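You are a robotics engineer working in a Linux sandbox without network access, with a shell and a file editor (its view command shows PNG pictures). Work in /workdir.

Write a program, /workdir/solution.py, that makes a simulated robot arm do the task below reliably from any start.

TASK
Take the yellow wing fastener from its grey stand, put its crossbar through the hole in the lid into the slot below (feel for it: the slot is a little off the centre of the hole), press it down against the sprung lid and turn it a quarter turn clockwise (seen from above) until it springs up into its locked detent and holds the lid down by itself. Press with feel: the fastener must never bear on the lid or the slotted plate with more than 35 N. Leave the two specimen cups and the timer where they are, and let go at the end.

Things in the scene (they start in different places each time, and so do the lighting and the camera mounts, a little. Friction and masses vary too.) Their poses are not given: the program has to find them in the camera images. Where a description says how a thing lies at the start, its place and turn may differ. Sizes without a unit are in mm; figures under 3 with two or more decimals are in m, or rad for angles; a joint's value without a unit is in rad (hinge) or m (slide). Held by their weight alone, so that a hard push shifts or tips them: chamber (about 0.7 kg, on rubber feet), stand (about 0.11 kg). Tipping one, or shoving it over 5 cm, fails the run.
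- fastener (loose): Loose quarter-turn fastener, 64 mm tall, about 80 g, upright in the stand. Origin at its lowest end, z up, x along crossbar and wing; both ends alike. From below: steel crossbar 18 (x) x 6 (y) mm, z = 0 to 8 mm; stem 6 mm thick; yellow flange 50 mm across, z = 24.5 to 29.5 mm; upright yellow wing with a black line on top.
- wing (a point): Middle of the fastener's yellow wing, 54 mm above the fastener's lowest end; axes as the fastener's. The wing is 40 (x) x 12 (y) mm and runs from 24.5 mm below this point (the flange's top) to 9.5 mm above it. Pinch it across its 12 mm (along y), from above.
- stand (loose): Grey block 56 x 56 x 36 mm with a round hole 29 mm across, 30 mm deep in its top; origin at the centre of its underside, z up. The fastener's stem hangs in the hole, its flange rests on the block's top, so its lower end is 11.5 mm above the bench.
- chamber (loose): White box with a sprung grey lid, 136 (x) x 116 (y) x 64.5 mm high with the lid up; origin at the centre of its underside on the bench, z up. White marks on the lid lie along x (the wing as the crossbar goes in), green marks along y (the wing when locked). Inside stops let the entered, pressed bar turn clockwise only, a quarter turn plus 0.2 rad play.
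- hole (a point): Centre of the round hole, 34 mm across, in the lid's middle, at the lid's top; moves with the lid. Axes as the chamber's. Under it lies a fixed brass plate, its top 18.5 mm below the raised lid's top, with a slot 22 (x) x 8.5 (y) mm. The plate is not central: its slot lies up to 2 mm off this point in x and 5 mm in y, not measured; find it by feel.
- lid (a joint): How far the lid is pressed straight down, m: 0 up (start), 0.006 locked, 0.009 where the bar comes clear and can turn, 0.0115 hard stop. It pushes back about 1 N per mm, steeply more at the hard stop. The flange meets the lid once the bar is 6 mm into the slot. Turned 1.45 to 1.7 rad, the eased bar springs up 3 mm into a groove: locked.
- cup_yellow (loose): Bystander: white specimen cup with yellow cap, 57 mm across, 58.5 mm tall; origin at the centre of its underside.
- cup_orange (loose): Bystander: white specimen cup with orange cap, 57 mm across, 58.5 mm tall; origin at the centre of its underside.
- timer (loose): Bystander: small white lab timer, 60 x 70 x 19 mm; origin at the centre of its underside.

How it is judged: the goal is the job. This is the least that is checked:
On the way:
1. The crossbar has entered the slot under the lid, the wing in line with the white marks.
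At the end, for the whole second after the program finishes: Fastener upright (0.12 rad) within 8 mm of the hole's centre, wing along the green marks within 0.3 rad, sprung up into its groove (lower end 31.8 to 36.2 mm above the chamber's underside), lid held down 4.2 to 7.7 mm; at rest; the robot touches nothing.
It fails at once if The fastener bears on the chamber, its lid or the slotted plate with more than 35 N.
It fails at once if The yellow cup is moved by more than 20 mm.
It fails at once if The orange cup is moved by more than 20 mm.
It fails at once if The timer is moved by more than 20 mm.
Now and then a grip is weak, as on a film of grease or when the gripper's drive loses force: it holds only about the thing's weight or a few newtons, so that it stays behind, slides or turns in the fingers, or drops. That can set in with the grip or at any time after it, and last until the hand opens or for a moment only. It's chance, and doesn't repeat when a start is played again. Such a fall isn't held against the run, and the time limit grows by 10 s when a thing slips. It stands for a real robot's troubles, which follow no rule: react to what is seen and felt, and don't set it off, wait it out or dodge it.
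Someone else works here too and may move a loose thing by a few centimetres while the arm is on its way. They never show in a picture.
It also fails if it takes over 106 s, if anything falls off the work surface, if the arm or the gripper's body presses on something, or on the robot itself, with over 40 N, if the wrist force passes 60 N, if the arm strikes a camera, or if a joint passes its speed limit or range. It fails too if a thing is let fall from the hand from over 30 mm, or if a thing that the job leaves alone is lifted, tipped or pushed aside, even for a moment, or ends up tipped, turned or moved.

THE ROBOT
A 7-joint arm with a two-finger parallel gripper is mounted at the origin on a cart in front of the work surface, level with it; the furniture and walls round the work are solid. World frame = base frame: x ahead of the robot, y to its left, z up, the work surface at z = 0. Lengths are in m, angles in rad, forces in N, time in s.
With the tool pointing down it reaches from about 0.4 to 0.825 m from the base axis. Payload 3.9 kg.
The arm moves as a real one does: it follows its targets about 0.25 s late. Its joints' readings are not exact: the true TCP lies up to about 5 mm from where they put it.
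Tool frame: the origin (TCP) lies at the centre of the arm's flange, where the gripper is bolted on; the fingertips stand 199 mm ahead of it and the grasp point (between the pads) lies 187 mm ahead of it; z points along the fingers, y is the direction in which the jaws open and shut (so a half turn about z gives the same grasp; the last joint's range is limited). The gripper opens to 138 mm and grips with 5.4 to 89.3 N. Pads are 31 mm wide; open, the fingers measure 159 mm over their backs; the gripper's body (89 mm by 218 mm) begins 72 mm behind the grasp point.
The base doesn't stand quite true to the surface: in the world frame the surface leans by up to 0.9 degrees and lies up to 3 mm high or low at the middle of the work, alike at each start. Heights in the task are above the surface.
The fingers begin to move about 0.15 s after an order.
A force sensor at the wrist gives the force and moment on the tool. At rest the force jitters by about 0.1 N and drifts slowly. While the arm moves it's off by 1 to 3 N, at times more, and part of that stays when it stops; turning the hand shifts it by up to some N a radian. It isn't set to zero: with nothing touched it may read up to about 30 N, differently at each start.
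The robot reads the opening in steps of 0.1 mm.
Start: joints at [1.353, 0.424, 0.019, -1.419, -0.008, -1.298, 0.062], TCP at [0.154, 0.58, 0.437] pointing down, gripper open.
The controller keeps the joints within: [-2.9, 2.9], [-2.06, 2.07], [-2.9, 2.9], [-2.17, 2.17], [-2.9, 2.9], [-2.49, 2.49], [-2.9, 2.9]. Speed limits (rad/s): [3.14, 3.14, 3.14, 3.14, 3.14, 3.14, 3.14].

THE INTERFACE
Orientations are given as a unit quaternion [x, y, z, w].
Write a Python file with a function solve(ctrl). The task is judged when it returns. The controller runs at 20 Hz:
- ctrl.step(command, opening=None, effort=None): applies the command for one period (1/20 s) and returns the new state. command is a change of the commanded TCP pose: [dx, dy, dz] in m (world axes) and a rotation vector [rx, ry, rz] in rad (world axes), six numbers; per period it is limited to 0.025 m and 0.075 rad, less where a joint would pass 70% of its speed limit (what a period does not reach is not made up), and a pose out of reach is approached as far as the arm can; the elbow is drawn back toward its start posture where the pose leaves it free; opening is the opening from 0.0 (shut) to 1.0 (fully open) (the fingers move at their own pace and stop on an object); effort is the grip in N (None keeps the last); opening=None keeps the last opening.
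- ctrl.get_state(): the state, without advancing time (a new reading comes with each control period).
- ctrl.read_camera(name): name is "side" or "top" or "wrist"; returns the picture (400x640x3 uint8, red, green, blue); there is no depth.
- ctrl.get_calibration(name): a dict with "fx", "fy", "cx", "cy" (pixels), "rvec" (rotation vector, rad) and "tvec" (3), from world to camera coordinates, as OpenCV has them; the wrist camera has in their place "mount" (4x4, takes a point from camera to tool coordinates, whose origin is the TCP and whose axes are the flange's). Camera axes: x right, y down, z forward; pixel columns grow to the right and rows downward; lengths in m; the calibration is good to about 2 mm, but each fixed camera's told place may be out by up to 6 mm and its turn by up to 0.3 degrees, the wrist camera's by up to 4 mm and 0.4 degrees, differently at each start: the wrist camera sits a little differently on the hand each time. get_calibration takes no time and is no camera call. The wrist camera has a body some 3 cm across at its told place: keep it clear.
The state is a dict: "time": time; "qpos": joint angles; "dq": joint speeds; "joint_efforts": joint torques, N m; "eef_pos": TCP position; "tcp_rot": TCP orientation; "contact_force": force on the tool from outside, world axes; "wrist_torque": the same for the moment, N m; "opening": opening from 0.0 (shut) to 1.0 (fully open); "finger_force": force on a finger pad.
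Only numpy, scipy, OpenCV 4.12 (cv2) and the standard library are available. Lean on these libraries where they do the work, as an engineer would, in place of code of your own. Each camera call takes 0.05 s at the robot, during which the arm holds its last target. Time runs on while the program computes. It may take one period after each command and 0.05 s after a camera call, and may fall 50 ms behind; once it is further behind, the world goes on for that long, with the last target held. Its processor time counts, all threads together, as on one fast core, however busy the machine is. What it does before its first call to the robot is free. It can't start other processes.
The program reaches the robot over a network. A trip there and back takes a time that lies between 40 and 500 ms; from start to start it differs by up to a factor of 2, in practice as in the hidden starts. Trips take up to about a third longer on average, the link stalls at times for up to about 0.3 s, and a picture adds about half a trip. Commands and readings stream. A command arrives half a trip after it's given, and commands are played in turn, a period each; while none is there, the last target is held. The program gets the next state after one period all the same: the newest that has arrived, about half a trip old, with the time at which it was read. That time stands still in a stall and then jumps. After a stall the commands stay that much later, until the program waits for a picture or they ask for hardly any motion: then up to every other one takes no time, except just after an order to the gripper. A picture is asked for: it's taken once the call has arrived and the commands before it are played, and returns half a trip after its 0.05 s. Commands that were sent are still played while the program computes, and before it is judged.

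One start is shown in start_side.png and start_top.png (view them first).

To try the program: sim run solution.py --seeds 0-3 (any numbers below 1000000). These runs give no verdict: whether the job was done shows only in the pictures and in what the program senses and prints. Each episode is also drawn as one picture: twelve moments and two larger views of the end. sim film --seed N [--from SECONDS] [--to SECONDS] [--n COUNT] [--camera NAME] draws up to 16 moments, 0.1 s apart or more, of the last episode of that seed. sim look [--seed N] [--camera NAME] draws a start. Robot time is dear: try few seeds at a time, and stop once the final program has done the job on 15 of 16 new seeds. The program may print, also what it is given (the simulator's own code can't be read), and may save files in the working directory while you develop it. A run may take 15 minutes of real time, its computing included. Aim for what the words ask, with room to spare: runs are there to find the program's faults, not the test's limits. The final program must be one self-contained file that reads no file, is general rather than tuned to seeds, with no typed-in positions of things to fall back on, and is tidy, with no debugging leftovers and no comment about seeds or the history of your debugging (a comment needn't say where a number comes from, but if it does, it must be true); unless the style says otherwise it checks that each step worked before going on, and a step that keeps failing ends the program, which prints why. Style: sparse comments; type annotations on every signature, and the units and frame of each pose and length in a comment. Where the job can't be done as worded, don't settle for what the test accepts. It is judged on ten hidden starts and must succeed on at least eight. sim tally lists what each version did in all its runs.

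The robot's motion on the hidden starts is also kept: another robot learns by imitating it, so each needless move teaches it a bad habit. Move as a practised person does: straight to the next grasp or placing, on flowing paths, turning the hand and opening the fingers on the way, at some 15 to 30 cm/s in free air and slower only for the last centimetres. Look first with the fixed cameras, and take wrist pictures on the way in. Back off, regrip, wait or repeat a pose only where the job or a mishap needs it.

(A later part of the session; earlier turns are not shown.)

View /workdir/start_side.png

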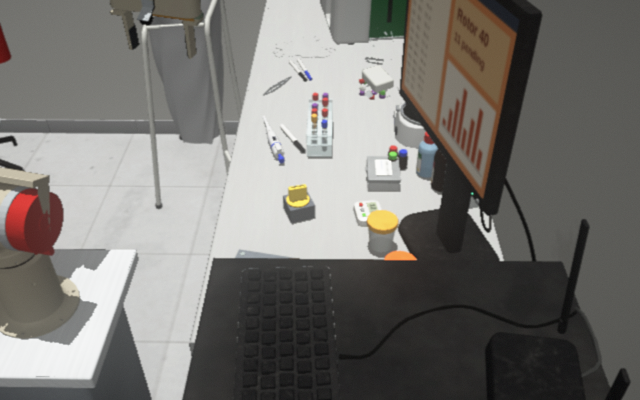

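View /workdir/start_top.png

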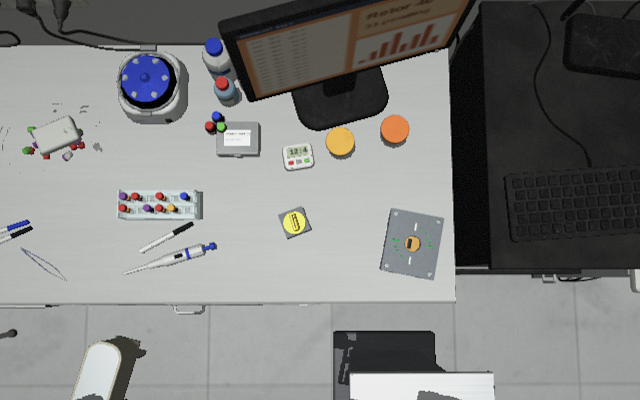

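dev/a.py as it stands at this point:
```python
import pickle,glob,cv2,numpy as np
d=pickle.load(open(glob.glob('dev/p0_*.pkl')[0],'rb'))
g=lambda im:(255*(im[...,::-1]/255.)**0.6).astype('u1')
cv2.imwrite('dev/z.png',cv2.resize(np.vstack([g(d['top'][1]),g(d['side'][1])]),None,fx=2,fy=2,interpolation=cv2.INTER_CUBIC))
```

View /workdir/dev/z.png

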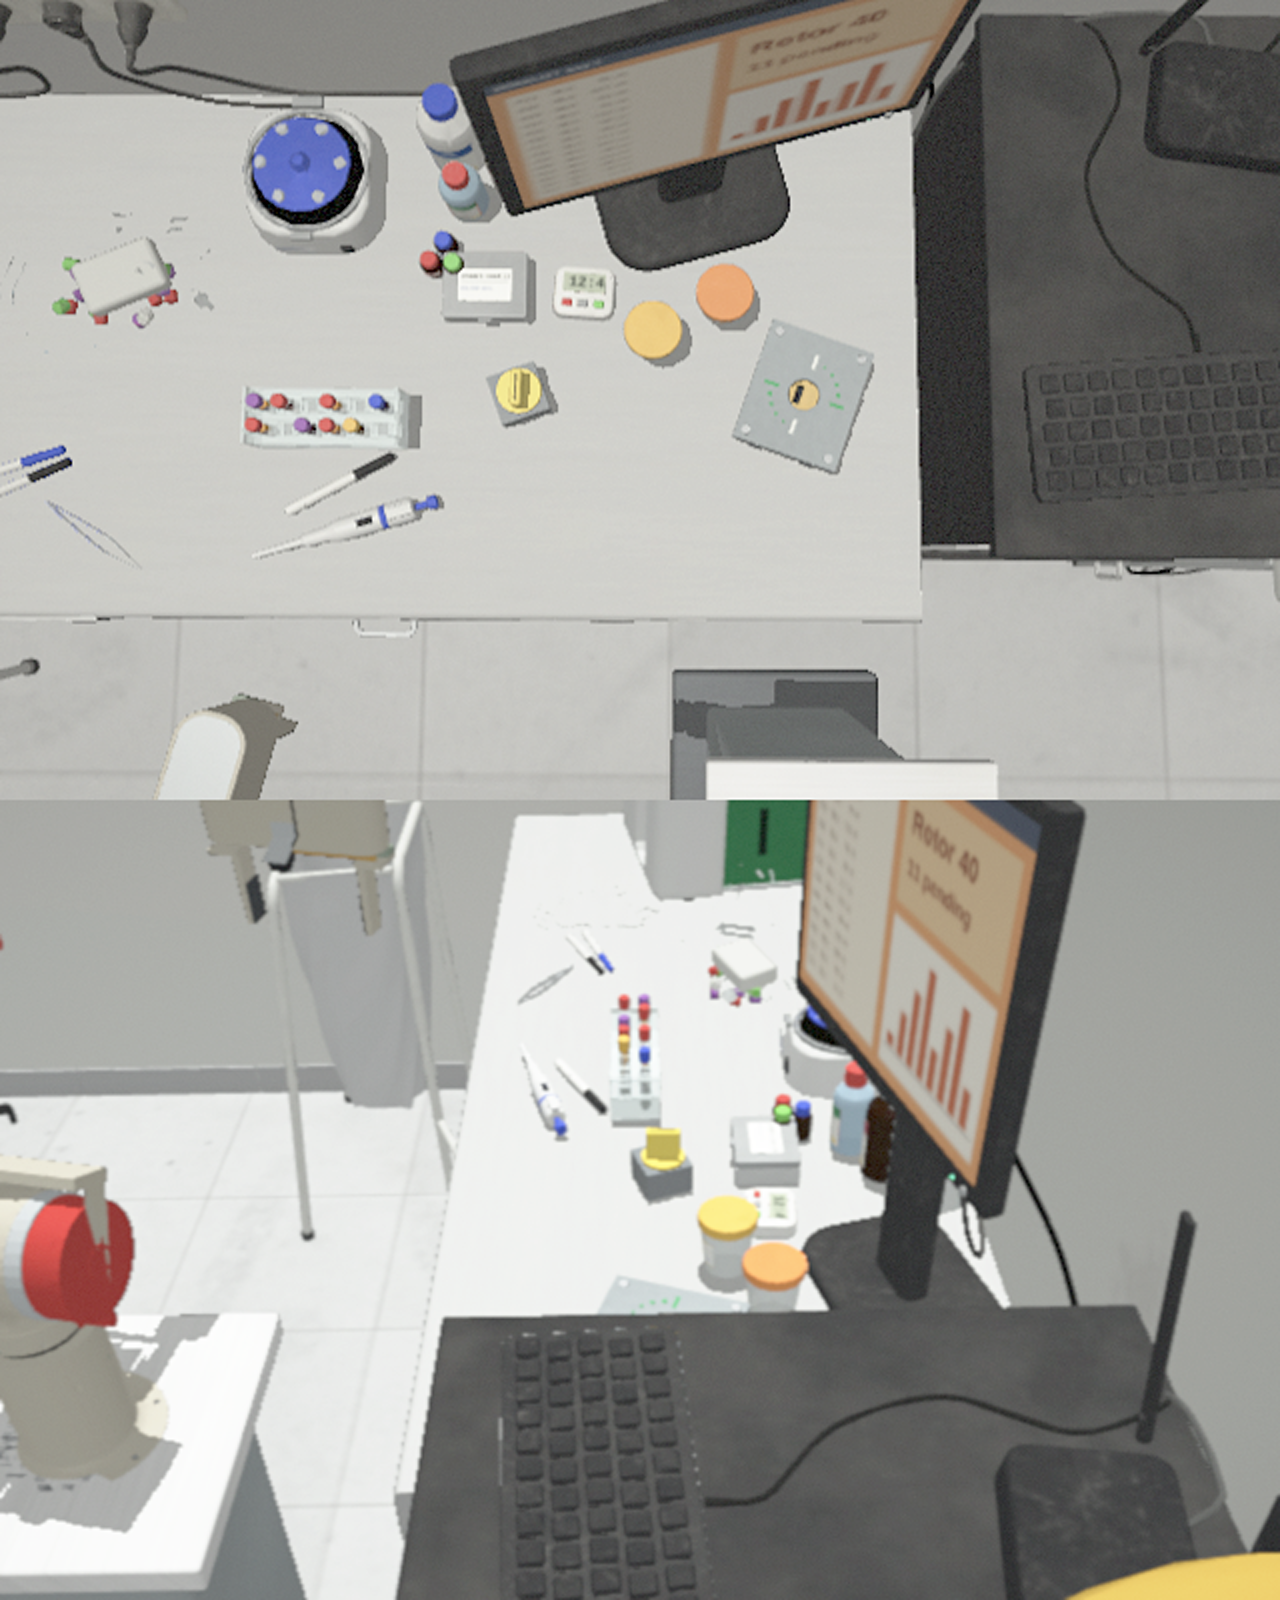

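```bash
cd /workdir; cat > dev/a.py <<'E'
import pickle,glob,cv2,numpy as np
from scipy.spatial.transform import Rotation as R
d=pickle.load(open(glob.glob('dev/p0_*.pkl')[0],'rb'))
def P(c): return np.array([[c['fx'],0,c['cx']],[0,c['fy'],c['cy']],[0,0,1]])@np.c_[R.from_rotvec(c['rvec']).as_matrix(),c['tvec']]
for n,a,b in[('desk near',(996,556),(443,1319)),('desk far',(980,17),(1135,1307)),('mon bl',(512,214),(798,985)),('mon br',(915,107),(980,1215)),('wing',(517,388),(663,1131))]:
    X=cv2.triangulatePoints(P(d['top'][0]),P(d['side'][0]),np.array(a)/2.,(np.array(b)-[0,800])/2.); print(n,(X[:3]/X[3]).ravel())
E
python3 dev/a.py
```

```text
desk near [ 0.37671916 -0.09638683  0.23404834]
desk far [ 0.90400616 -0.09803269  0.23015153]
mon bl [0.69317076 0.35728115 0.25998414]
mon br [ 0.79818603 -0.02340189  0.26345774]
wing [0.55217782 0.36729996 0.07491704]
```

```bash
cd /workdir; cat > dev/p1.py <<'E'
import numpy as np, cv2, pickle, time
from scipy.spatial.transform import Rotation as R
def down(y): return R.from_euler('z',y)*R.from_euler('x',np.pi)
def solve(ctrl):
    log=[];pics=[]
    s=ctrl.get_state(); st=dict(p=s['eef_pos'].copy(),r=R.from_quat(s['tcp_rot']))
    cal={n:ctrl.get_calibration(n) for n in('top','side','wrist')}
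    def step(p,r,o=None,e=None):
        s=ctrl.step(np.r_[p-st['p'],(r*st['r'].inv()).as_rotvec()],o,e); st['p']=p.copy(); st['r']=r
        log.append((dict(s),p.copy(),r.as_quat())); return s
    def move(p,y,T,o=None,e=None,hold=0):
        p=np.array(p,float)+[0,0,.187];p0=st['p'].copy();r0=st['r'];rv=(down(y)*r0.inv()).as_rotvec();n=int(T*20)
        for i in range(1,n+1):
            t=i/n;t=t*t*(3-2*t); step(p0+(p-p0)*t,R.from_rotvec(rv*t)*r0,o,e)
        for i in range(hold): step(st['p'],st['r'])
    def pic(tag,n='wrist'):
        t0=ctrl.get_state()['time'];im=ctrl.read_camera(n);s=ctrl.get_state();pics.append((tag,n,im,dict(s),t0,len(log)));print(tag,t0,s['time'],s['eef_pos']-st['p'],s['opening'])
    pic('top','top');pic('start')
    c=cal['top']
    def bp(u,v,z):
        Rm=R.from_rotvec(c['rvec']).as_matrix(); o=-Rm.T@c['tvec']; r=Rm.T@[(u/2-.25-c['cx'])/c['fx'],(v/2-.25-c['cy'])/c['fy'],1]; return o+r*(z-o[2])/r[2]
    f=bp(517,388,.07);d=bp(516,370,.075)-bp(517.5,406,.075);fy=np.arctan2(d[1],d[0])
    h=bp(803,395,.0645);d=bp(816,362,.0645)-bp(793,427,.0645);hy=np.arctan2(d[1],d[0]);print(f,fy,h,hy)
    move([f[0]-.03,f[1]+.03,.18],fy,2.5,.3);pic('f_moving');move([f[0]-.03,f[1]+.03,.18],fy,.5);pic('f_far')
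    move([f[0],f[1],.125],fy,.8,hold=12);pic('f125')
    move([f[0],f[1],.1],fy,.5,hold=12);pic('f100')
    move([f[0],f[1],.06],fy,1,hold=12);pic('f60')
    move([f[0],f[1],.06],fy,1.2,0,40);pic('closed')
    move([f[0],f[1],.15],fy,1,hold=12);pic('lifted')
    e=np.array([np.cos(hy),np.sin(hy),0])
    move(h-e*.05+[0,0,.09],hy,2,hold=14);pic('h50')
    move(h-e*.03+[0,0,.07],hy,.6,hold=14);pic('h30')
    move(h+[0,0,.07],hy,.6,hold=14);pic('h0');pic('h0top','top')
    move(h-e*.04+[0,0,.056],hy,.8,hold=20)
    f0=ctrl.get_state()['contact_force']
    for i in range(150):
        s=step(st['p']-[0,0,.0002],st['r'])
        if s['contact_force'][2]-f0[2]>14: break
    for i in range(15): step(st['p'],st['r'])
    pic('press')
    move(h-e*.04+[0,0,.07],hy,.8,hold=10)
    pickle.dump((cal,log,pics),open('/workdir/dev/p1.pkl','wb'))
E
sim run dev/p1.py --seeds 0
cat > dev/a.py <<'E'
import pickle,cv2,numpy as np
cal,log,pics=pickle.load(open('dev/p1.pkl','rb'))
ims=[cv2.putText(np.ascontiguousarray(p[2][...,::-1]),p[0],(5,20),0,.7,(0,0,255),2) for p in pics[2:]]
cv2.imwrite('dev/z.png',np.vstack([np.hstack(ims[i:i+3]) for i in range(0,12,3)]))
E
python3 dev/a.py
```

View /workdir/dev/z.png

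```text
seed 0: ran (28.99 s)
  peaks (forces smoothed over 0.04 s; joint_speed as a share of its limit): {'wrist_N': 23.29, 'joint_speed': 0.11}
  printed:
    top 0.0 0.1833 [0.00050408 0.00020244 0.0002564 ] 1.0000436109899693
    start 0.1833 0.4417 [0.00023917 0.00026043 0.00026758] 1.0000436109899693
    [0.55495058 0.36845919 0.07      ] 0.05679150007193052 [0.54937582 0.05862654 0.0645    ] -0.34917884834339197
    f_moving 2.9417 3.1833 [ 0.00105942 -0.00239281  0.00738447] 0.29991277802006105
    f_far 3.7 3.95 [ 0.00749545 -0.00240861  0.0045395 ] 0.29991277802006105
    f125 5.35 5.6 [ 0.006218   -0.00338083  0.00521631] 0.29991277802006105
    f100 6.7 6.9583 [ 0.00630716 -0.00374191  0.00604991] 0.29991277802006105
    f60 8.55 8.8 [ 0.00627467 -0.00375967  0.00626381] 0.29991277802006105
    closed 10.0167 10.3083 [ 0.00614391 -0.00282117  0.00581622] 0.08626253815961622
    lifted 11.9083 12.1667 [ 0.00624145 -0.00377346  0.00626827] 0.08626253815961622
    h50 14.8417 15.1167 [ 0.00623548 -0.00386056  0.006461  ] 0.08626253815961622
    h30 16.4 16.7083 [ 0.00655943 -0.00366423  0.0063115 ] 0.08626253815961622
    h0 18.0167 18.2583 [ 0.0063935  -0.00368133  0.00632811] 0.08626253815961622
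    h0top 18.2583 18.5167 [ 0.00651585 -0.00370965  0.00626897] 0.08626253815961622
    press 25.9667 26.225 [ 0.00639062 -0.00355843  0.01002299] 0.08626253815961622
seed 0 drawn, picture: /workdir/pics/film_2_0.png
1 run
```

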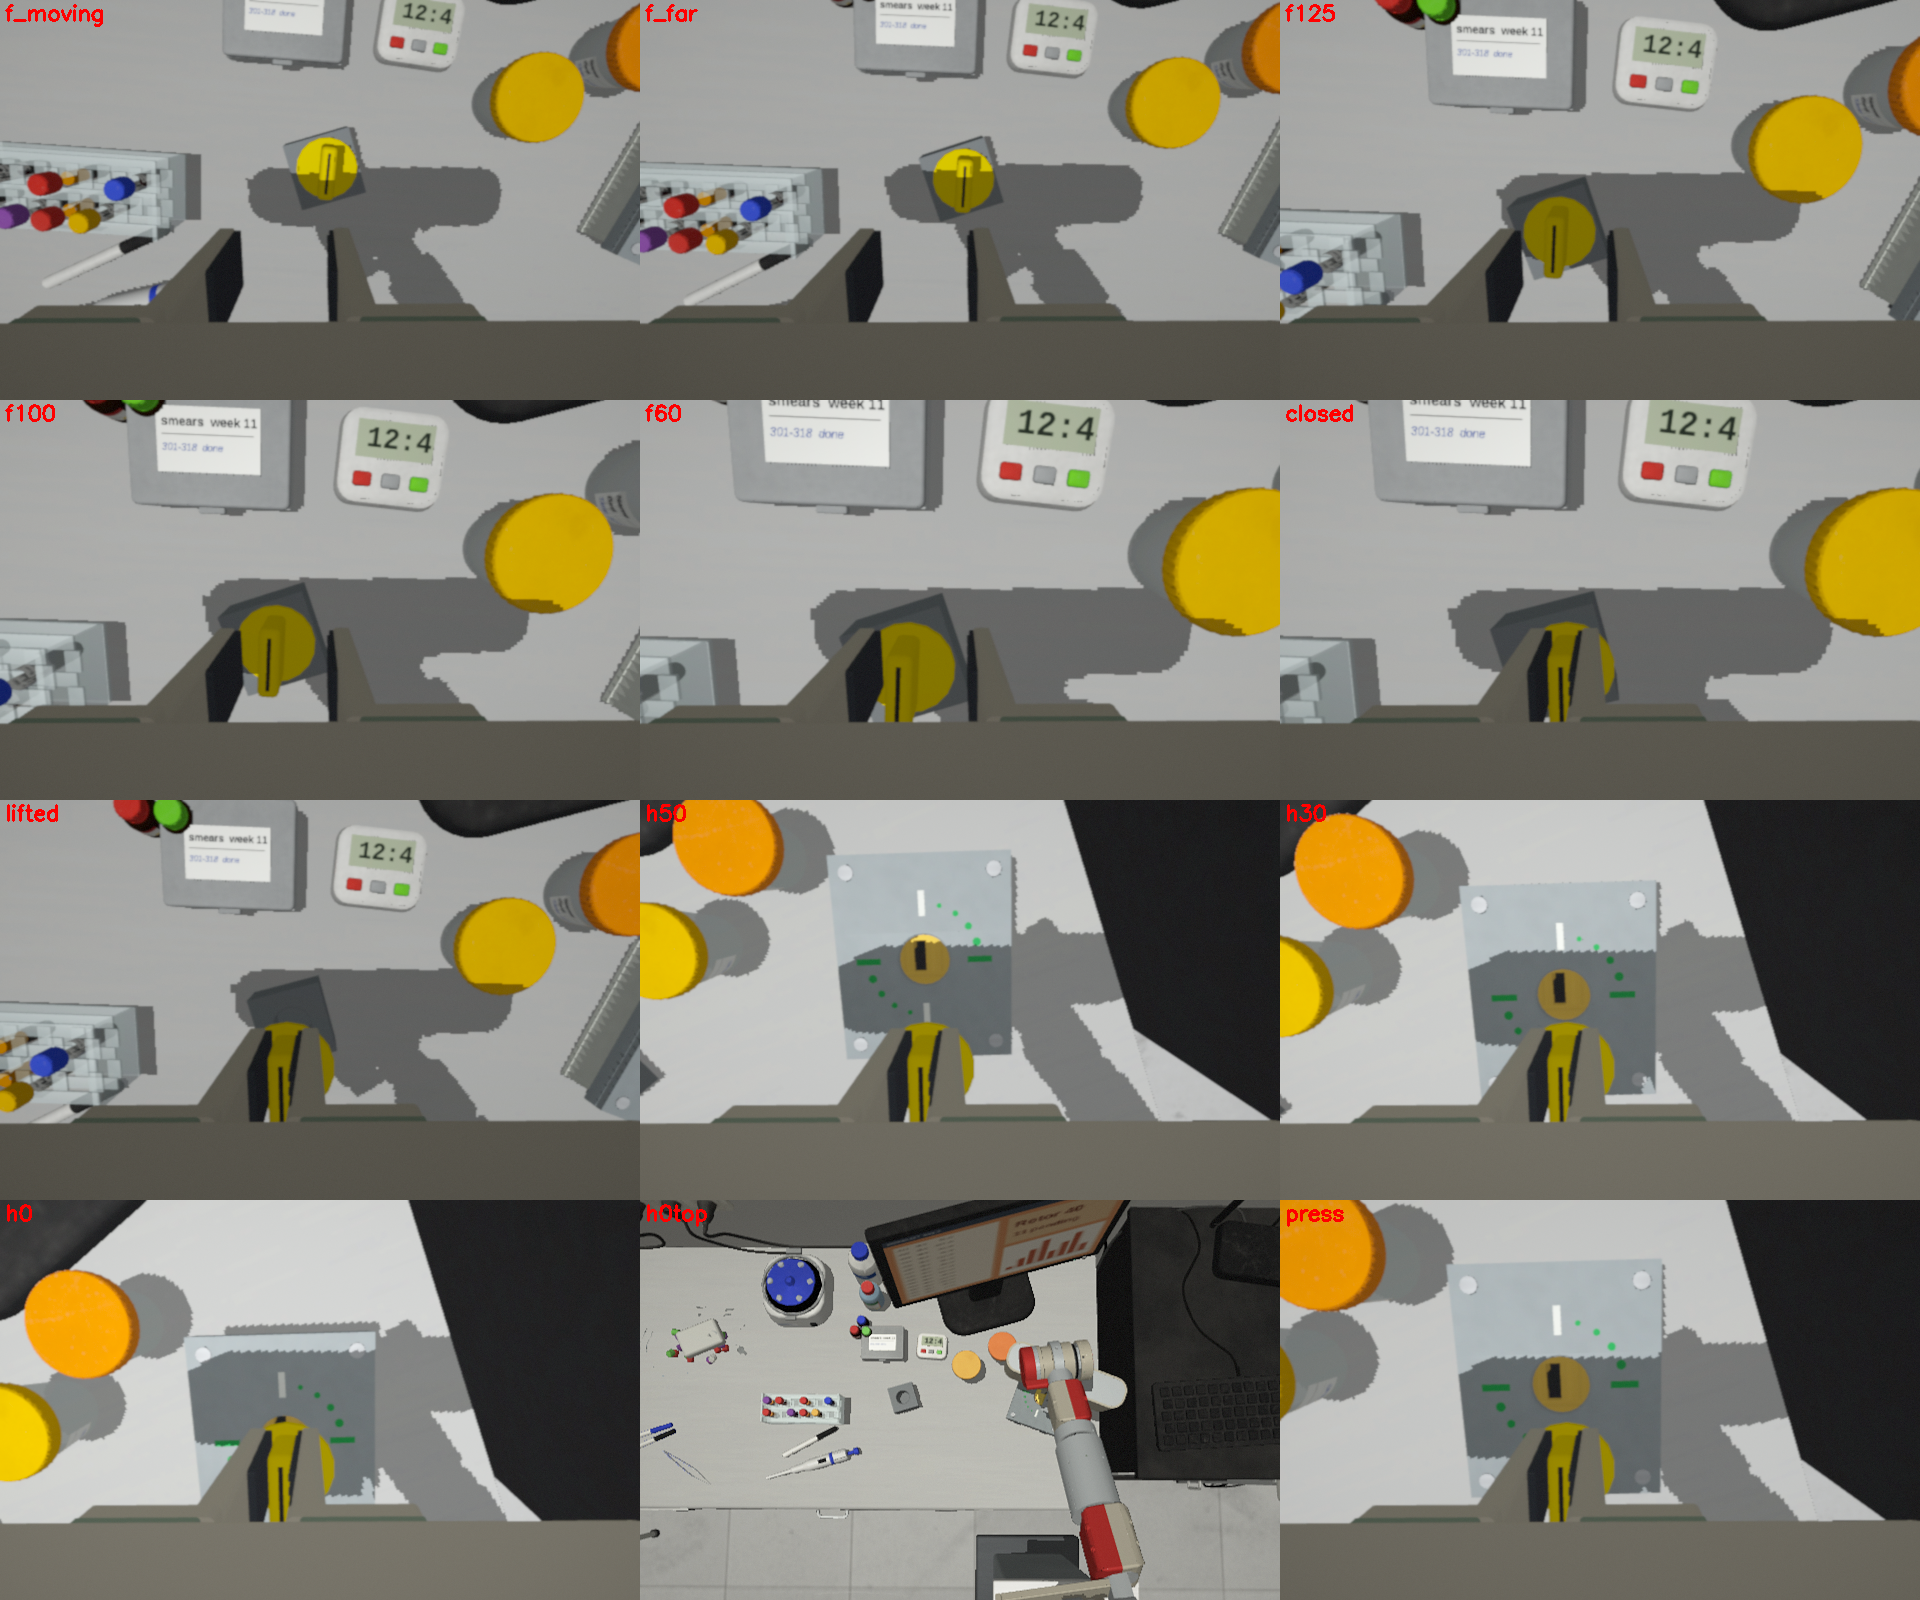

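```bash
cd /workdir; python3 -c "import matplotlib" ; cat > dev/plot.py <<'E'
import cv2,numpy as np
def plot(t,panels,fn='dev/z.png',W=1700,H=230):
    out=[];t=np.asarray(t)
    for name,Y in panels:
        Y=np.asarray(Y,float).reshape(len(t),-1);im=np.full((H,W,3),255,'u1');lo,hi=np.nanmin(Y),np.nanmax(Y);hi+=1e-9
        X=lambda a:60+(a-t[0])/(t[-1]-t[0])*(W-70);Yp=lambda a:H-15-(a-lo)/(hi-lo)*(H-30)
        for k in np.linspace(lo,hi,6): cv2.line(im,(60,int(Yp(k))),(W,int(Yp(k))),(225,)*3);cv2.putText(im,'%.2f'%k,(0,int(Yp(k))+4),0,.42,(0,0,0))
        for k in range(int(t[0])+1,int(t[-1])+1): cv2.line(im,(int(X(k)),0),(int(X(k)),H),(225,)*3);cv2.putText(im,str(k),(int(X(k)),H-2),0,.4,(0,0,0))
        for j in range(Y.shape[1]): cv2.polylines(im,[np.c_[X(t),Yp(Y[:,j])].astype('i4')],False,[(0,0,255),(0,160,0),(255,0,0),(0,0,0),(200,0,200),(0,170,220),(130,130,0)][j],1,cv2.LINE_AA)
        cv2.putText(im,name,(70,14),0,.5,(0,0,0));out.append(im)
    cv2.imwrite(fn,np.vstack(out))
E
cat > dev/a.py <<'E'
import pickle,cv2,numpy as np
from plot import plot
from scipy.spatial.transform import Rotation as R
cal,log,pics=pickle.load(open('dev/p1.pkl','rb'))
g=lambda k:np.array([l[0][k] for l in log]);t=g('time');c=np.array([l[1] for l in log])
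e=(R.from_quat(g('tcp_rot'))*R.from_quat([l[2] for l in log]).inv()).as_rotvec()
plot(t,[('pos',g('eef_pos')),('err mm',np.clip(1e3*(g('eef_pos')-c),-12,14)),('rot err mrad',np.clip(e*1e3,-20,20)),('F',g('contact_force')-g('contact_force')[0]),('M',g('wrist_torque')-g('wrist_torque')[0]),('open',np.c_[g('opening')*138,g('finger_force')])])
for i in range(len(t)-100,len(t)-20,2): print(t[i],(c[i]*1e3).round(2),(g('eef_pos')[i]*1e3).round(2),g('contact_force')[i].round(1))
print(g('qpos')[-1])
E
python3 dev/a.py
```

View /workdir/dev/z.png

```text
22.15 [511.79  72.31 299.5 ] [518.12  68.59 308.43] [  9.1  11.6 -22.4]
22.4167 [511.79  72.31 299.1 ] [518.13  68.57 307.36] [  9.   11.8 -21.3]
22.5167 [511.79  72.31 298.7 ] [518.13  68.56 307.14] [  9.1  12.  -20.9]
22.6 [511.79  72.31 298.3 ] [518.13  68.56 306.95] [  8.9  11.7 -20.8]
22.725 [511.79  72.31 297.9 ] [518.12  68.56 306.56] [  9.   11.5 -20.6]
22.825 [511.79  72.31 297.5 ] [518.13  68.56 306.22] [  9.3  12.1 -20.3]
22.925 [511.79  72.31 297.1 ] [518.13  68.55 305.84] [  9.1  11.9 -19.6]
23.0167 [511.79  72.31 296.7 ] [518.13  68.56 305.49] [  8.9  11.7 -19.2]
23.1167 [511.79  72.31 296.3 ] [518.12  68.55 305.11] [  9.   11.5 -18.9]
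23.2083 [511.79  72.31 295.9 ] [518.13  68.54 304.75] [  8.8  11.7 -18.7]
23.325 [511.79  72.31 295.5 ] [518.12  68.54 304.28] [  8.8  11.7 -18.2]
23.425 [511.79  72.31 295.1 ] [518.13  68.54 303.88] [  8.9  11.7 -17.8]
23.5083 [511.79  72.31 294.7 ] [518.13  68.53 303.56] [  8.7  11.9 -17.5]
23.625 [511.79  72.31 294.3 ] [518.13  68.53 303.15] [  8.9  11.4 -17.2]
23.7167 [511.79  72.31 293.9 ] [518.13  68.53 302.84] [  8.4  11.4 -16.6]
23.8083 [511.79  72.31 293.5 ] [518.14  68.52 302.53] [  8.7  11.4 -16.6]
23.9167 [511.79  72.31 293.1 ] [518.13  68.52 302.16] [  8.5  11.3 -16.4]
24.025 [511.79  72.31 292.7 ] [518.14  68.53 301.8 ] [  8.4  11.7 -16.2]
24.0583 [511.79  72.31 292.3 ] [518.14  68.52 301.68] [  8.4  11.5 -16.2]
24.0583 [511.79  72.31 291.9 ] [518.14  68.52 301.68] [  8.4  11.5 -16.2]
24.3167 [511.79  72.31 291.5 ] [518.14  68.51 300.81] [  8.4  11.3 -14.9]
24.425 [511.79  72.31 291.1 ] [518.14  68.51 300.44] [  8.4  11.2 -14.3]
24.5167 [511.79  72.31 290.7 ] [518.14  68.51 300.21] [  8.1  11.2 -14.1]
24.625 [511.79  72.31 290.3 ] [518.14  68.52 299.89] [  8.2  11.6 -13.8]
24.7167 [511.79  72.31 289.9 ] [518.14  68.5  299.6 ] [  7.6  11.6 -13.6]
24.8167 [511.79  72.31 289.5 ] [518.14  68.5  299.27] [  7.6  11.7 -13.4]
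24.925 [511.79  72.31 289.1 ] [518.14  68.5  298.91] [  7.5  11.8 -13. ]
25.025 [511.79  72.31 288.7 ] [518.15  68.49 298.58] [  7.7  11.5 -12.8]
25.1167 [511.79  72.31 288.3 ] [518.16  68.5  298.3 ] [  7.4  11.6 -11.6]
25.225 [511.79  72.31 287.9 ] [518.17  68.5  298.24] [ 7.1 11.7 -9.6]
25.3 [511.79  72.31 287.9 ] [518.18  68.52 298.2 ] [ 6.7 11.6 -8.2]
25.425 [511.79  72.31 287.9 ] [518.18  68.53 298.11] [ 6.3 11.6 -6.1]
25.525 [511.79  72.31 287.9 ] [518.19  68.57 298.07] [ 6.  11.5 -4.1]
25.6167 [511.79  72.31 287.9 ] [518.2  68.6 298. ] [ 5.7 11.6 -2.4]
25.725 [511.79  72.31 287.9 ] [518.19  68.77 297.96] [ 5.2 11.3 -0.7]
25.8 [511.79  72.31 287.9 ] [518.19  68.76 297.95] [ 5.  11.4 -0.2]
25.9167 [511.79  72.31 287.9 ] [518.19  68.77 297.94] [ 5.  11.5  0.2]
26.2917 [511.79  72.31 288.28] [518.18  68.76 297.93] [ 5.  11.4  0.3]
26.3833 [511.79  72.31 291.  ] [518.18  68.76 297.93] [ 4.9 11.3  0.4]
26.4917 [511.79  72.31 295.69] [518.18  68.76 297.93] [ 5.  11.4  0.5]
[ 0.23919678  0.38840003 -0.05511437 -1.78488801  0.01117882 -0.96676547
  0.5442053 ]
Traceback (most recent call last):
  File "<string>", line 1, in <module>
    import matplotlib
ModuleNotFoundError: No module named 'matplotlib'
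```

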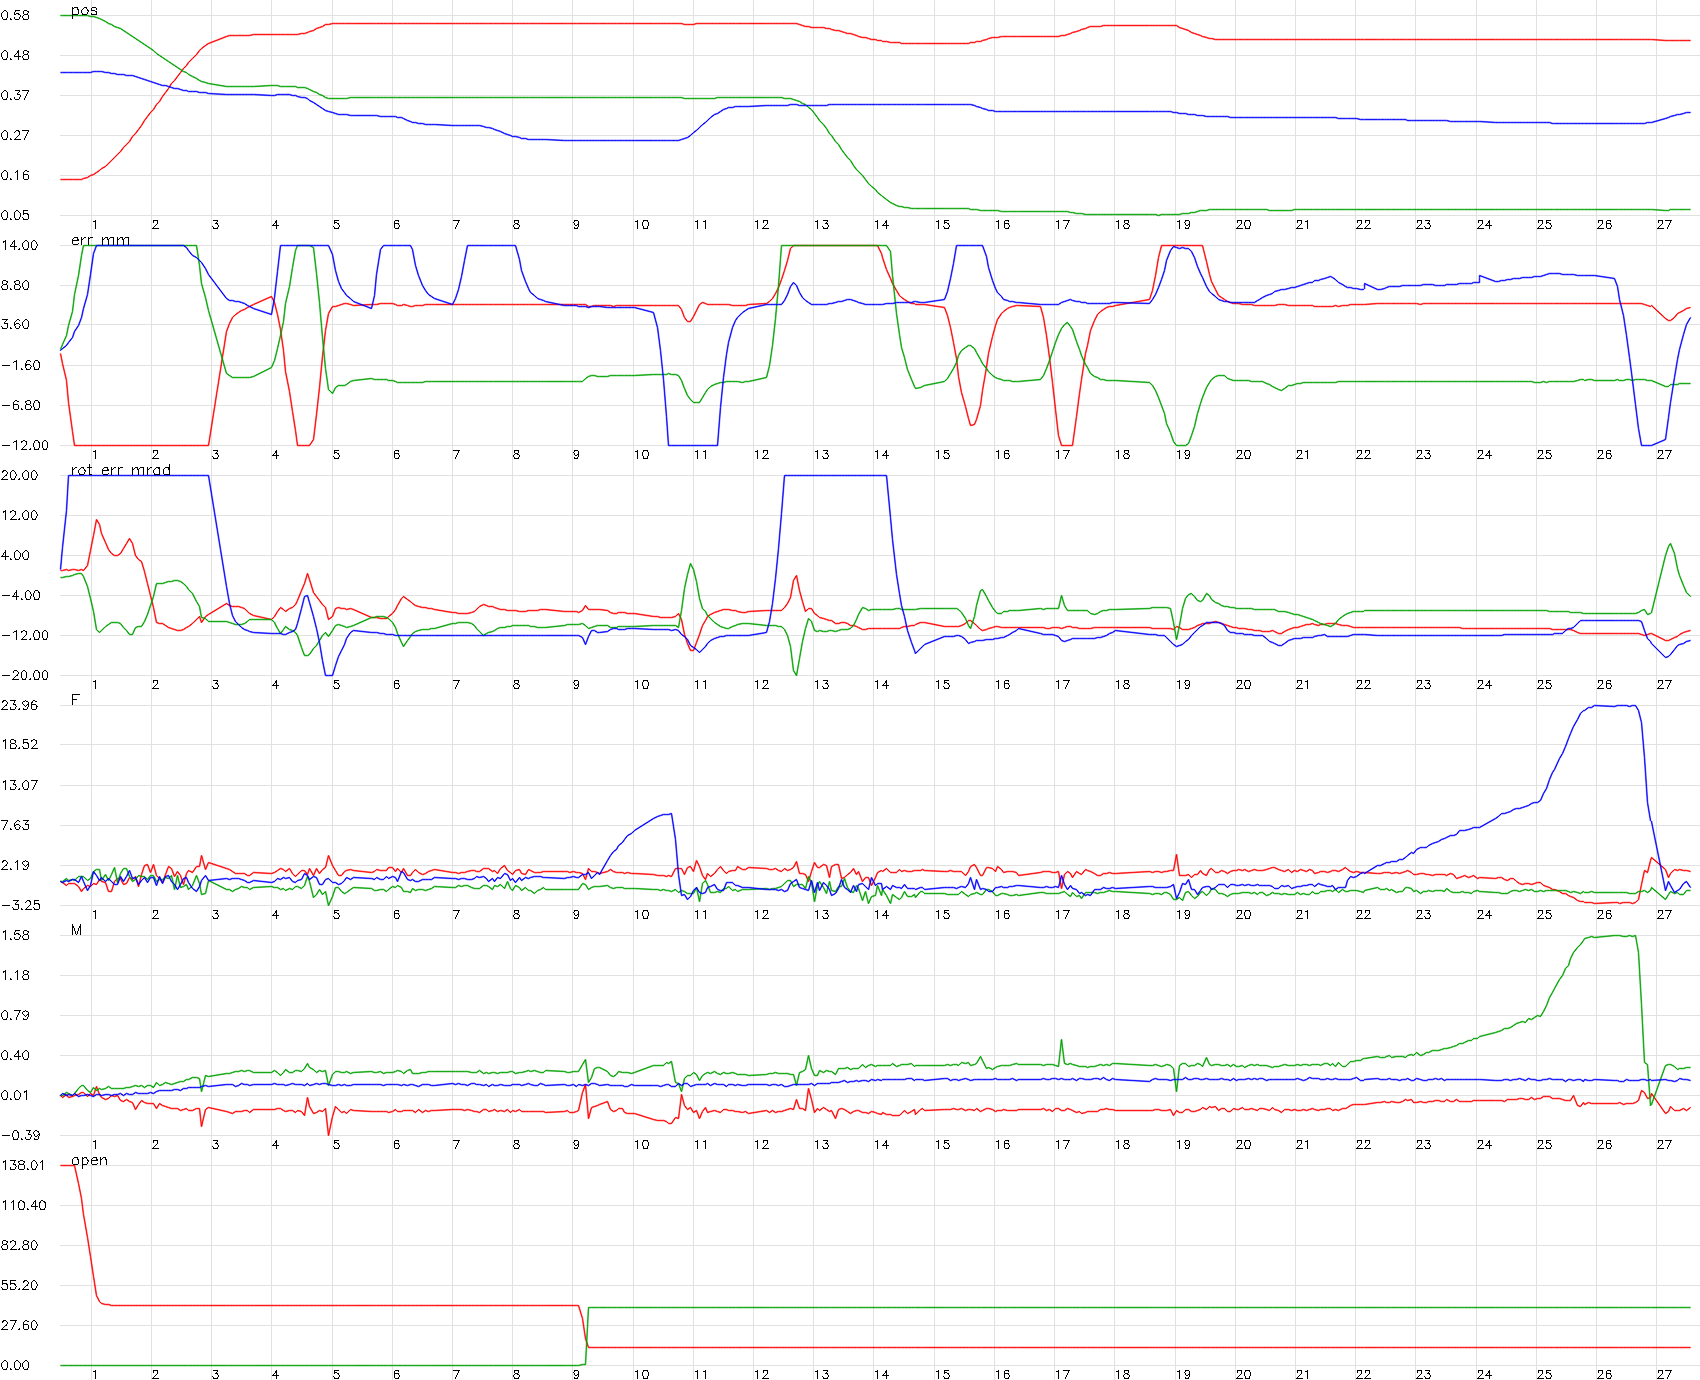

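```bash
cd /workdir; cat > dev/a.py <<'E'
import pickle,cv2,numpy as np
cal,log,pics=pickle.load(open('dev/p1.pkl','rb'))
P={p[0]:p for p in pics}
g=lambda im:(255*(im[...,::-1]/255.)**0.65).astype('u1')
z=lambda k,u,v:cv2.resize(g(P[k][2][v:v+160,u:u+180]),None,fx=5,fy=5,interpolation=cv2.INTER_CUBIC)
cv2.imwrite('dev/z.png',np.vstack([np.hstack([z('f125',190,170),z('f_far',190,170)]),np.hstack([z('h30',190,170),z('h50',195,70)])]))
E
python3 dev/a.py
```

View /workdir/dev/z.png

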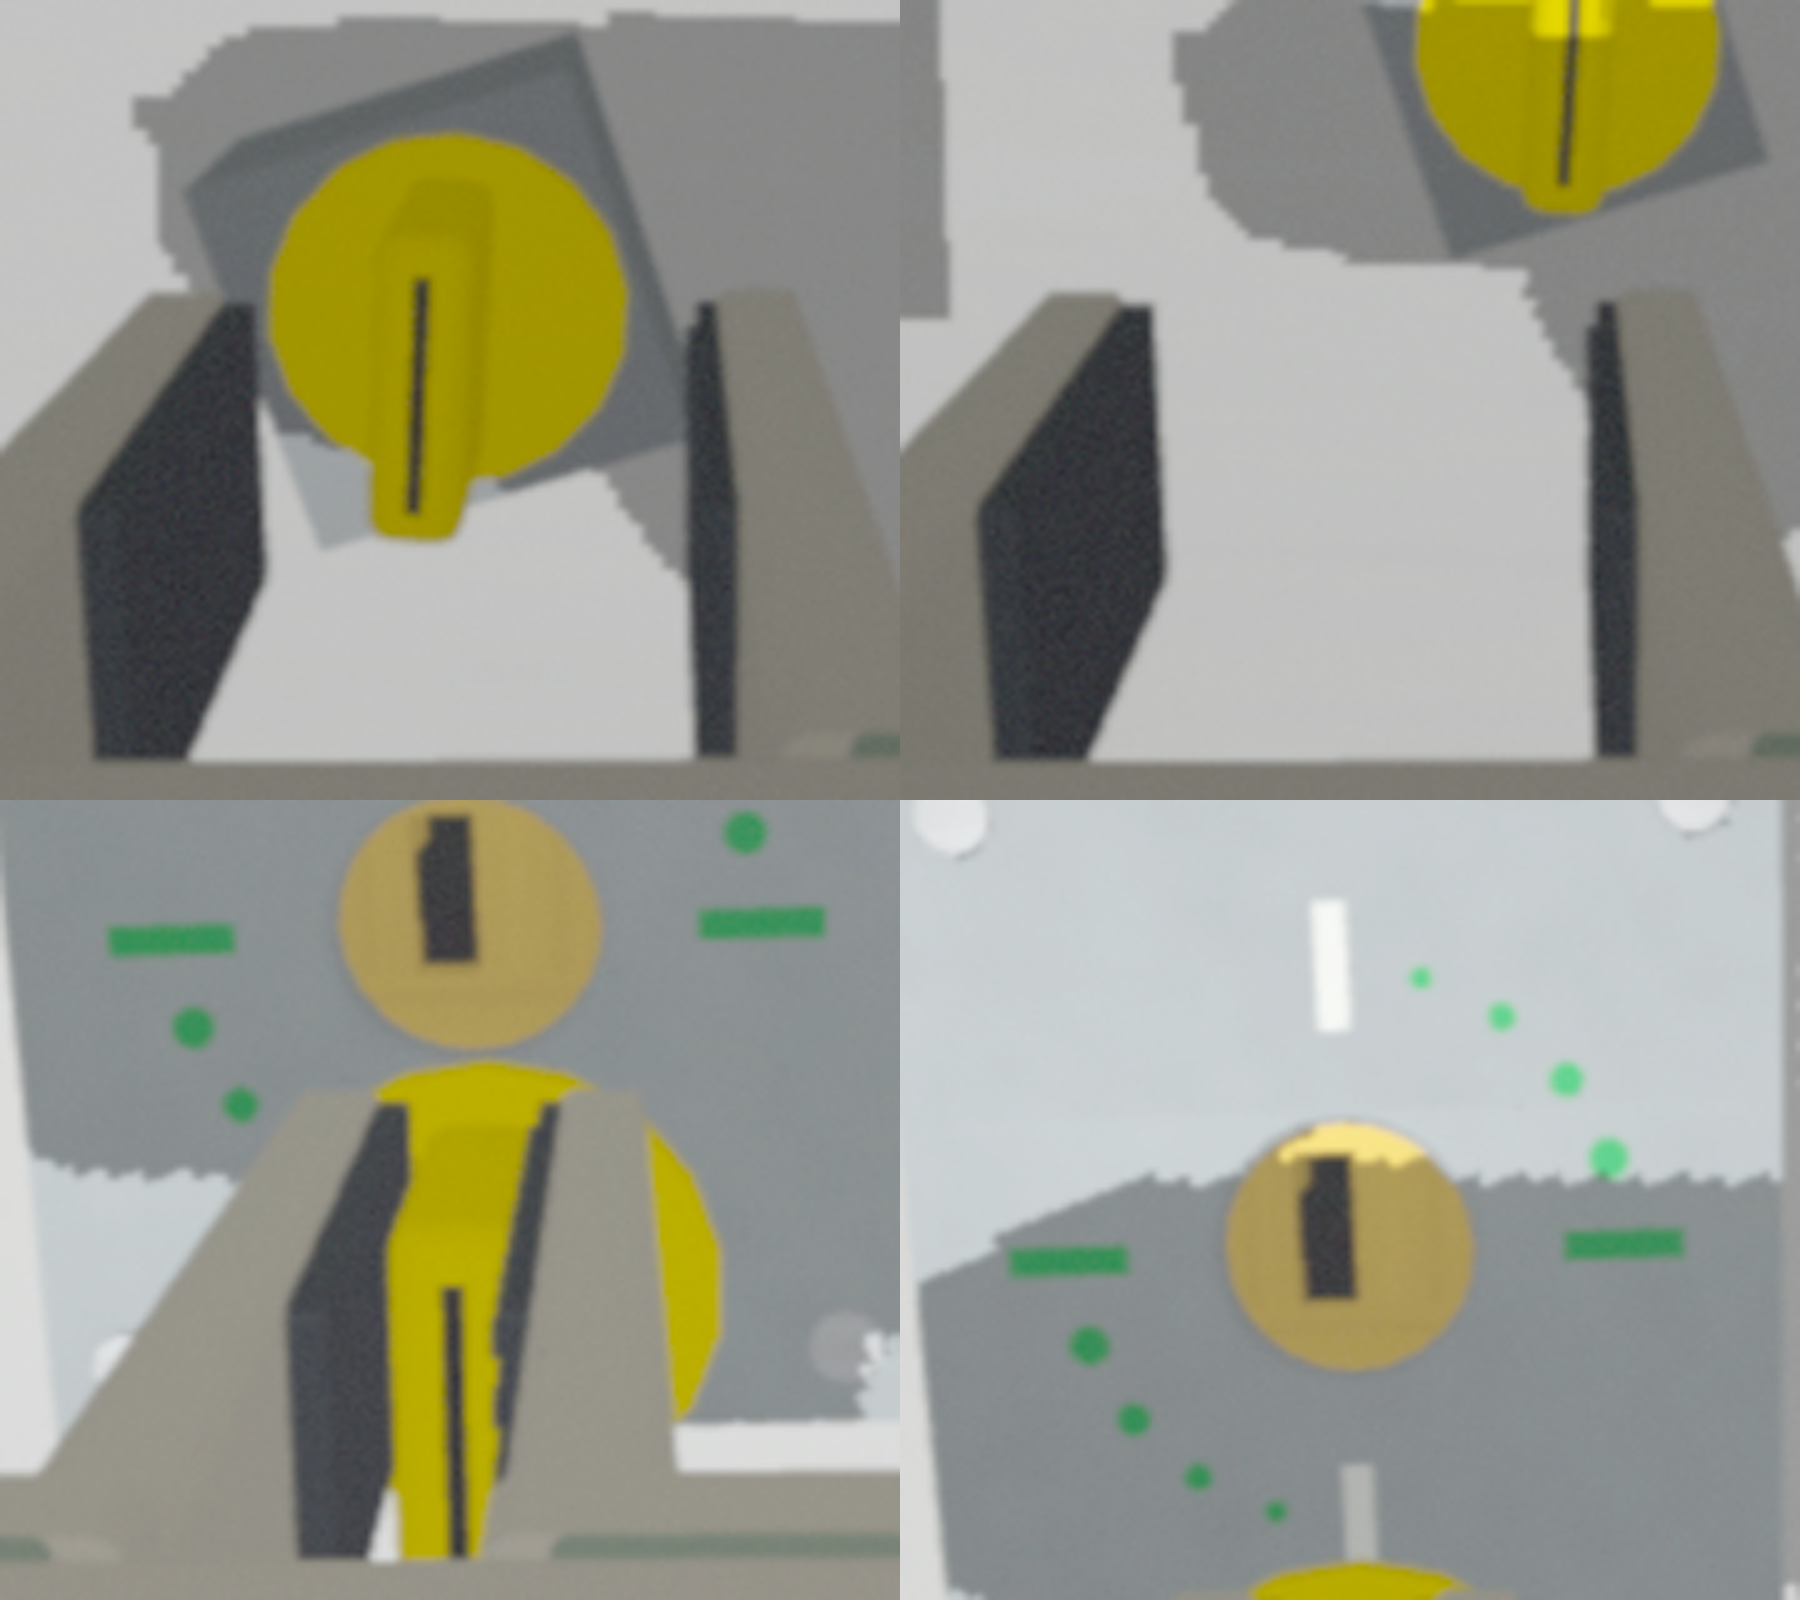

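```bash
cd /workdir; cat > dev/a.py <<'E'
import pickle,cv2,numpy as np
from scipy.spatial.transform import Rotation as R
np.set_printoptions(precision=2,suppress=True)
cal,log,pics=pickle.load(open('dev/p1.pkl','rb'))
P={p[0]:p for p in pics};c=cal['wrist'];K=np.array([[c['fx'],0,c['cx']],[0,c['fy'],c['cy']],[0,0,1]])
def T(s):
    M=np.eye(4);M[:3,:3]=R.from_quat(s['tcp_rot']).as_matrix();M[:3,3]=s['eef_pos'];return M@c['mount']
def rect(k,ctr,yaw,n=1000,res=.00016):
    C=np.linalg.inv(T(P[k][3]));e=np.array([np.cos(yaw),np.sin(yaw),0]);f=np.array([-e[1],e[0],0])
    A=np.c_[np.r_[-f*res,0],np.r_[-e*res,0],np.r_[np.array(ctr)+(e+f)*res*n/2,1]]
    return cv2.warpPerspective(P[k][2],K@(C@A)[:3],(n,n),flags=cv2.WARP_INVERSE_MAP|cv2.INTER_CUBIC)
out=[]
for k in('h50','h30','h0'):
    im=rect(k,[.549,.0586,.0645],-.349);f=im.astype('f4');g=f[...,1]-(f[...,0]+f[...,2])/2
    n,l,st,ce=cv2.connectedComponentsWithStats(((g>25)&(f[...,1]>f[...,0]+20)).astype('u1'))
    p=(500-ce[1:,::-1])*.16;b=np.argsort(-st[1:,4])[:2];m=p[b].mean(0);d=p[b[0]]-p[b[1]];print(k,m,np.linalg.norm(d),np.degrees(np.arctan(d[0]/d[1])))
    for q,s in zip(p-m,st[1:]): print('  ',q,'r %.2f'%np.hypot(*q),'a %.1f'%np.degrees(np.arctan2(q[1],q[0])),s[2:4]*.16)
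    out.append(im[...,::-1])
cv2.imwrite('dev/z.png',np.hstack(out[:2]))
# finger corners in tool frame
def bp(u,v,ax,val):
    M=c['mount'];r=M[:3,:3]@np.linalg.inv(K)@[u,v,1];return 1e3*(M[:3,3]+r*(val-M[ax,3])/r[ax])
z=lambda x,y:(190+(x-900+.5)/5-.5,170+(y+.5)/5-.5)
for n,p in dict(Ltip=(1151,306),Ltipout=(1120,306),Lback=(1166,578),Rtipout=(1618,301),Rtip=(1597,301),Lf=(1050,293),Rf=(1695,289)).items(): print(n,z(*p),bp(*z(*p),2,.199))
for n,p in dict(Ltop=(978,512),Rtop=(1637,500)).items(): print(n,bp(*z(*p),0,.0155))
E
python3 dev/a.py
```

View /workdir/dev/z.png

```text
h50 [-5.42  2.78] 76.05432767780177 -0.9872658578560471
   [ 36.37 -11.14] r 38.03 a -17.0 [3.68 3.52]
   [ 31.22 -21.8 ] r 38.08 a -34.9 [4.32 4.48]
   [ 22.88 -30.34] r 38.00 a -53.0 [5.44 5.44]
   [ 12.34 -36.  ] r 38.06 a -71.1 [6.24 6.4 ]
   [  0.66 -38.02] r 38.03 a -89.0 [16.8   4.48]
   [-0.66 38.02] r 38.03 a 91.0 [16.8   4.64]
   [-12.35  35.87] r 37.94 a 109.0 [5.92 5.76]
   [-22.87  30.36] r 38.01 a 127.0 [4.96 4.96]
   [-31.19  21.81] r 38.06 a 145.0 [4.16 4.16]
   [-36.38  11.15] r 38.05 a 163.0 [3.36 3.36]
h30 [-5.83  2.5 ] 76.16861213535405 -0.9301022727910615
   [ 36.46 -11.06] r 38.10 a -16.9 [3.68 3.84]
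   [ 31.18 -21.81] r 38.05 a -35.0 [4.48 4.48]
   [ 22.9  -30.36] r 38.03 a -53.0 [4.96 4.96]
   [ 12.4  -35.94] r 38.02 a -71.0 [5.92 5.92]
   [  0.62 -38.08] r 38.08 a -89.1 [16.8   4.48]
   [-0.62 38.08] r 38.08 a 90.9 [16.8  4.8]
   [-12.35  36.05] r 38.11 a 108.9 [5.76 5.92]
   [-22.9   30.49] r 38.13 a 126.9 [4.96 5.12]
h0 [-6.79  2.48] 76.38720705357893 -0.870587317462824
   [ 36.48 -11.17] r 38.15 a -17.0 [3.36 3.36]
   [ 31.17 -21.89] r 38.09 a -35.1 [4.32 4.16]
   [ 22.92 -30.49] r 38.14 a -53.1 [4.96 5.12]
   [ 12.37 -36.12] r 38.18 a -71.1 [5.92 5.92]
   [  0.58 -38.19] r 38.19 a -89.1 [16.8   4.64]
   [-0.58 38.19] r 38.19 a 90.9 [16.8  4.8]
   [-11.17  37.69] r 39.32 a 106.5 [2.88 3.36]
Ltip (239.8, 230.8) [ 10.69 -20.39 199.  ]
Ltipout (233.6, 230.8) [ 10.69 -23.4  199.  ]
Lback (242.8, 285.2) [-17.87 -20.28 199.  ]
Rtipout (333.2, 229.8) [ 11.19  24.89 199.  ]
Rtip (329.0, 229.8) [ 11.19  22.85 199.  ]
Lf (219.6, 228.2) [ 12.01 -30.1  199.  ]
Rf (348.6, 227.4) [ 12.4   32.33 199.  ]
Ltop [ 15.5  -19.3  139.14]
Rtop [ 15.5   24.49 141.1 ]
```

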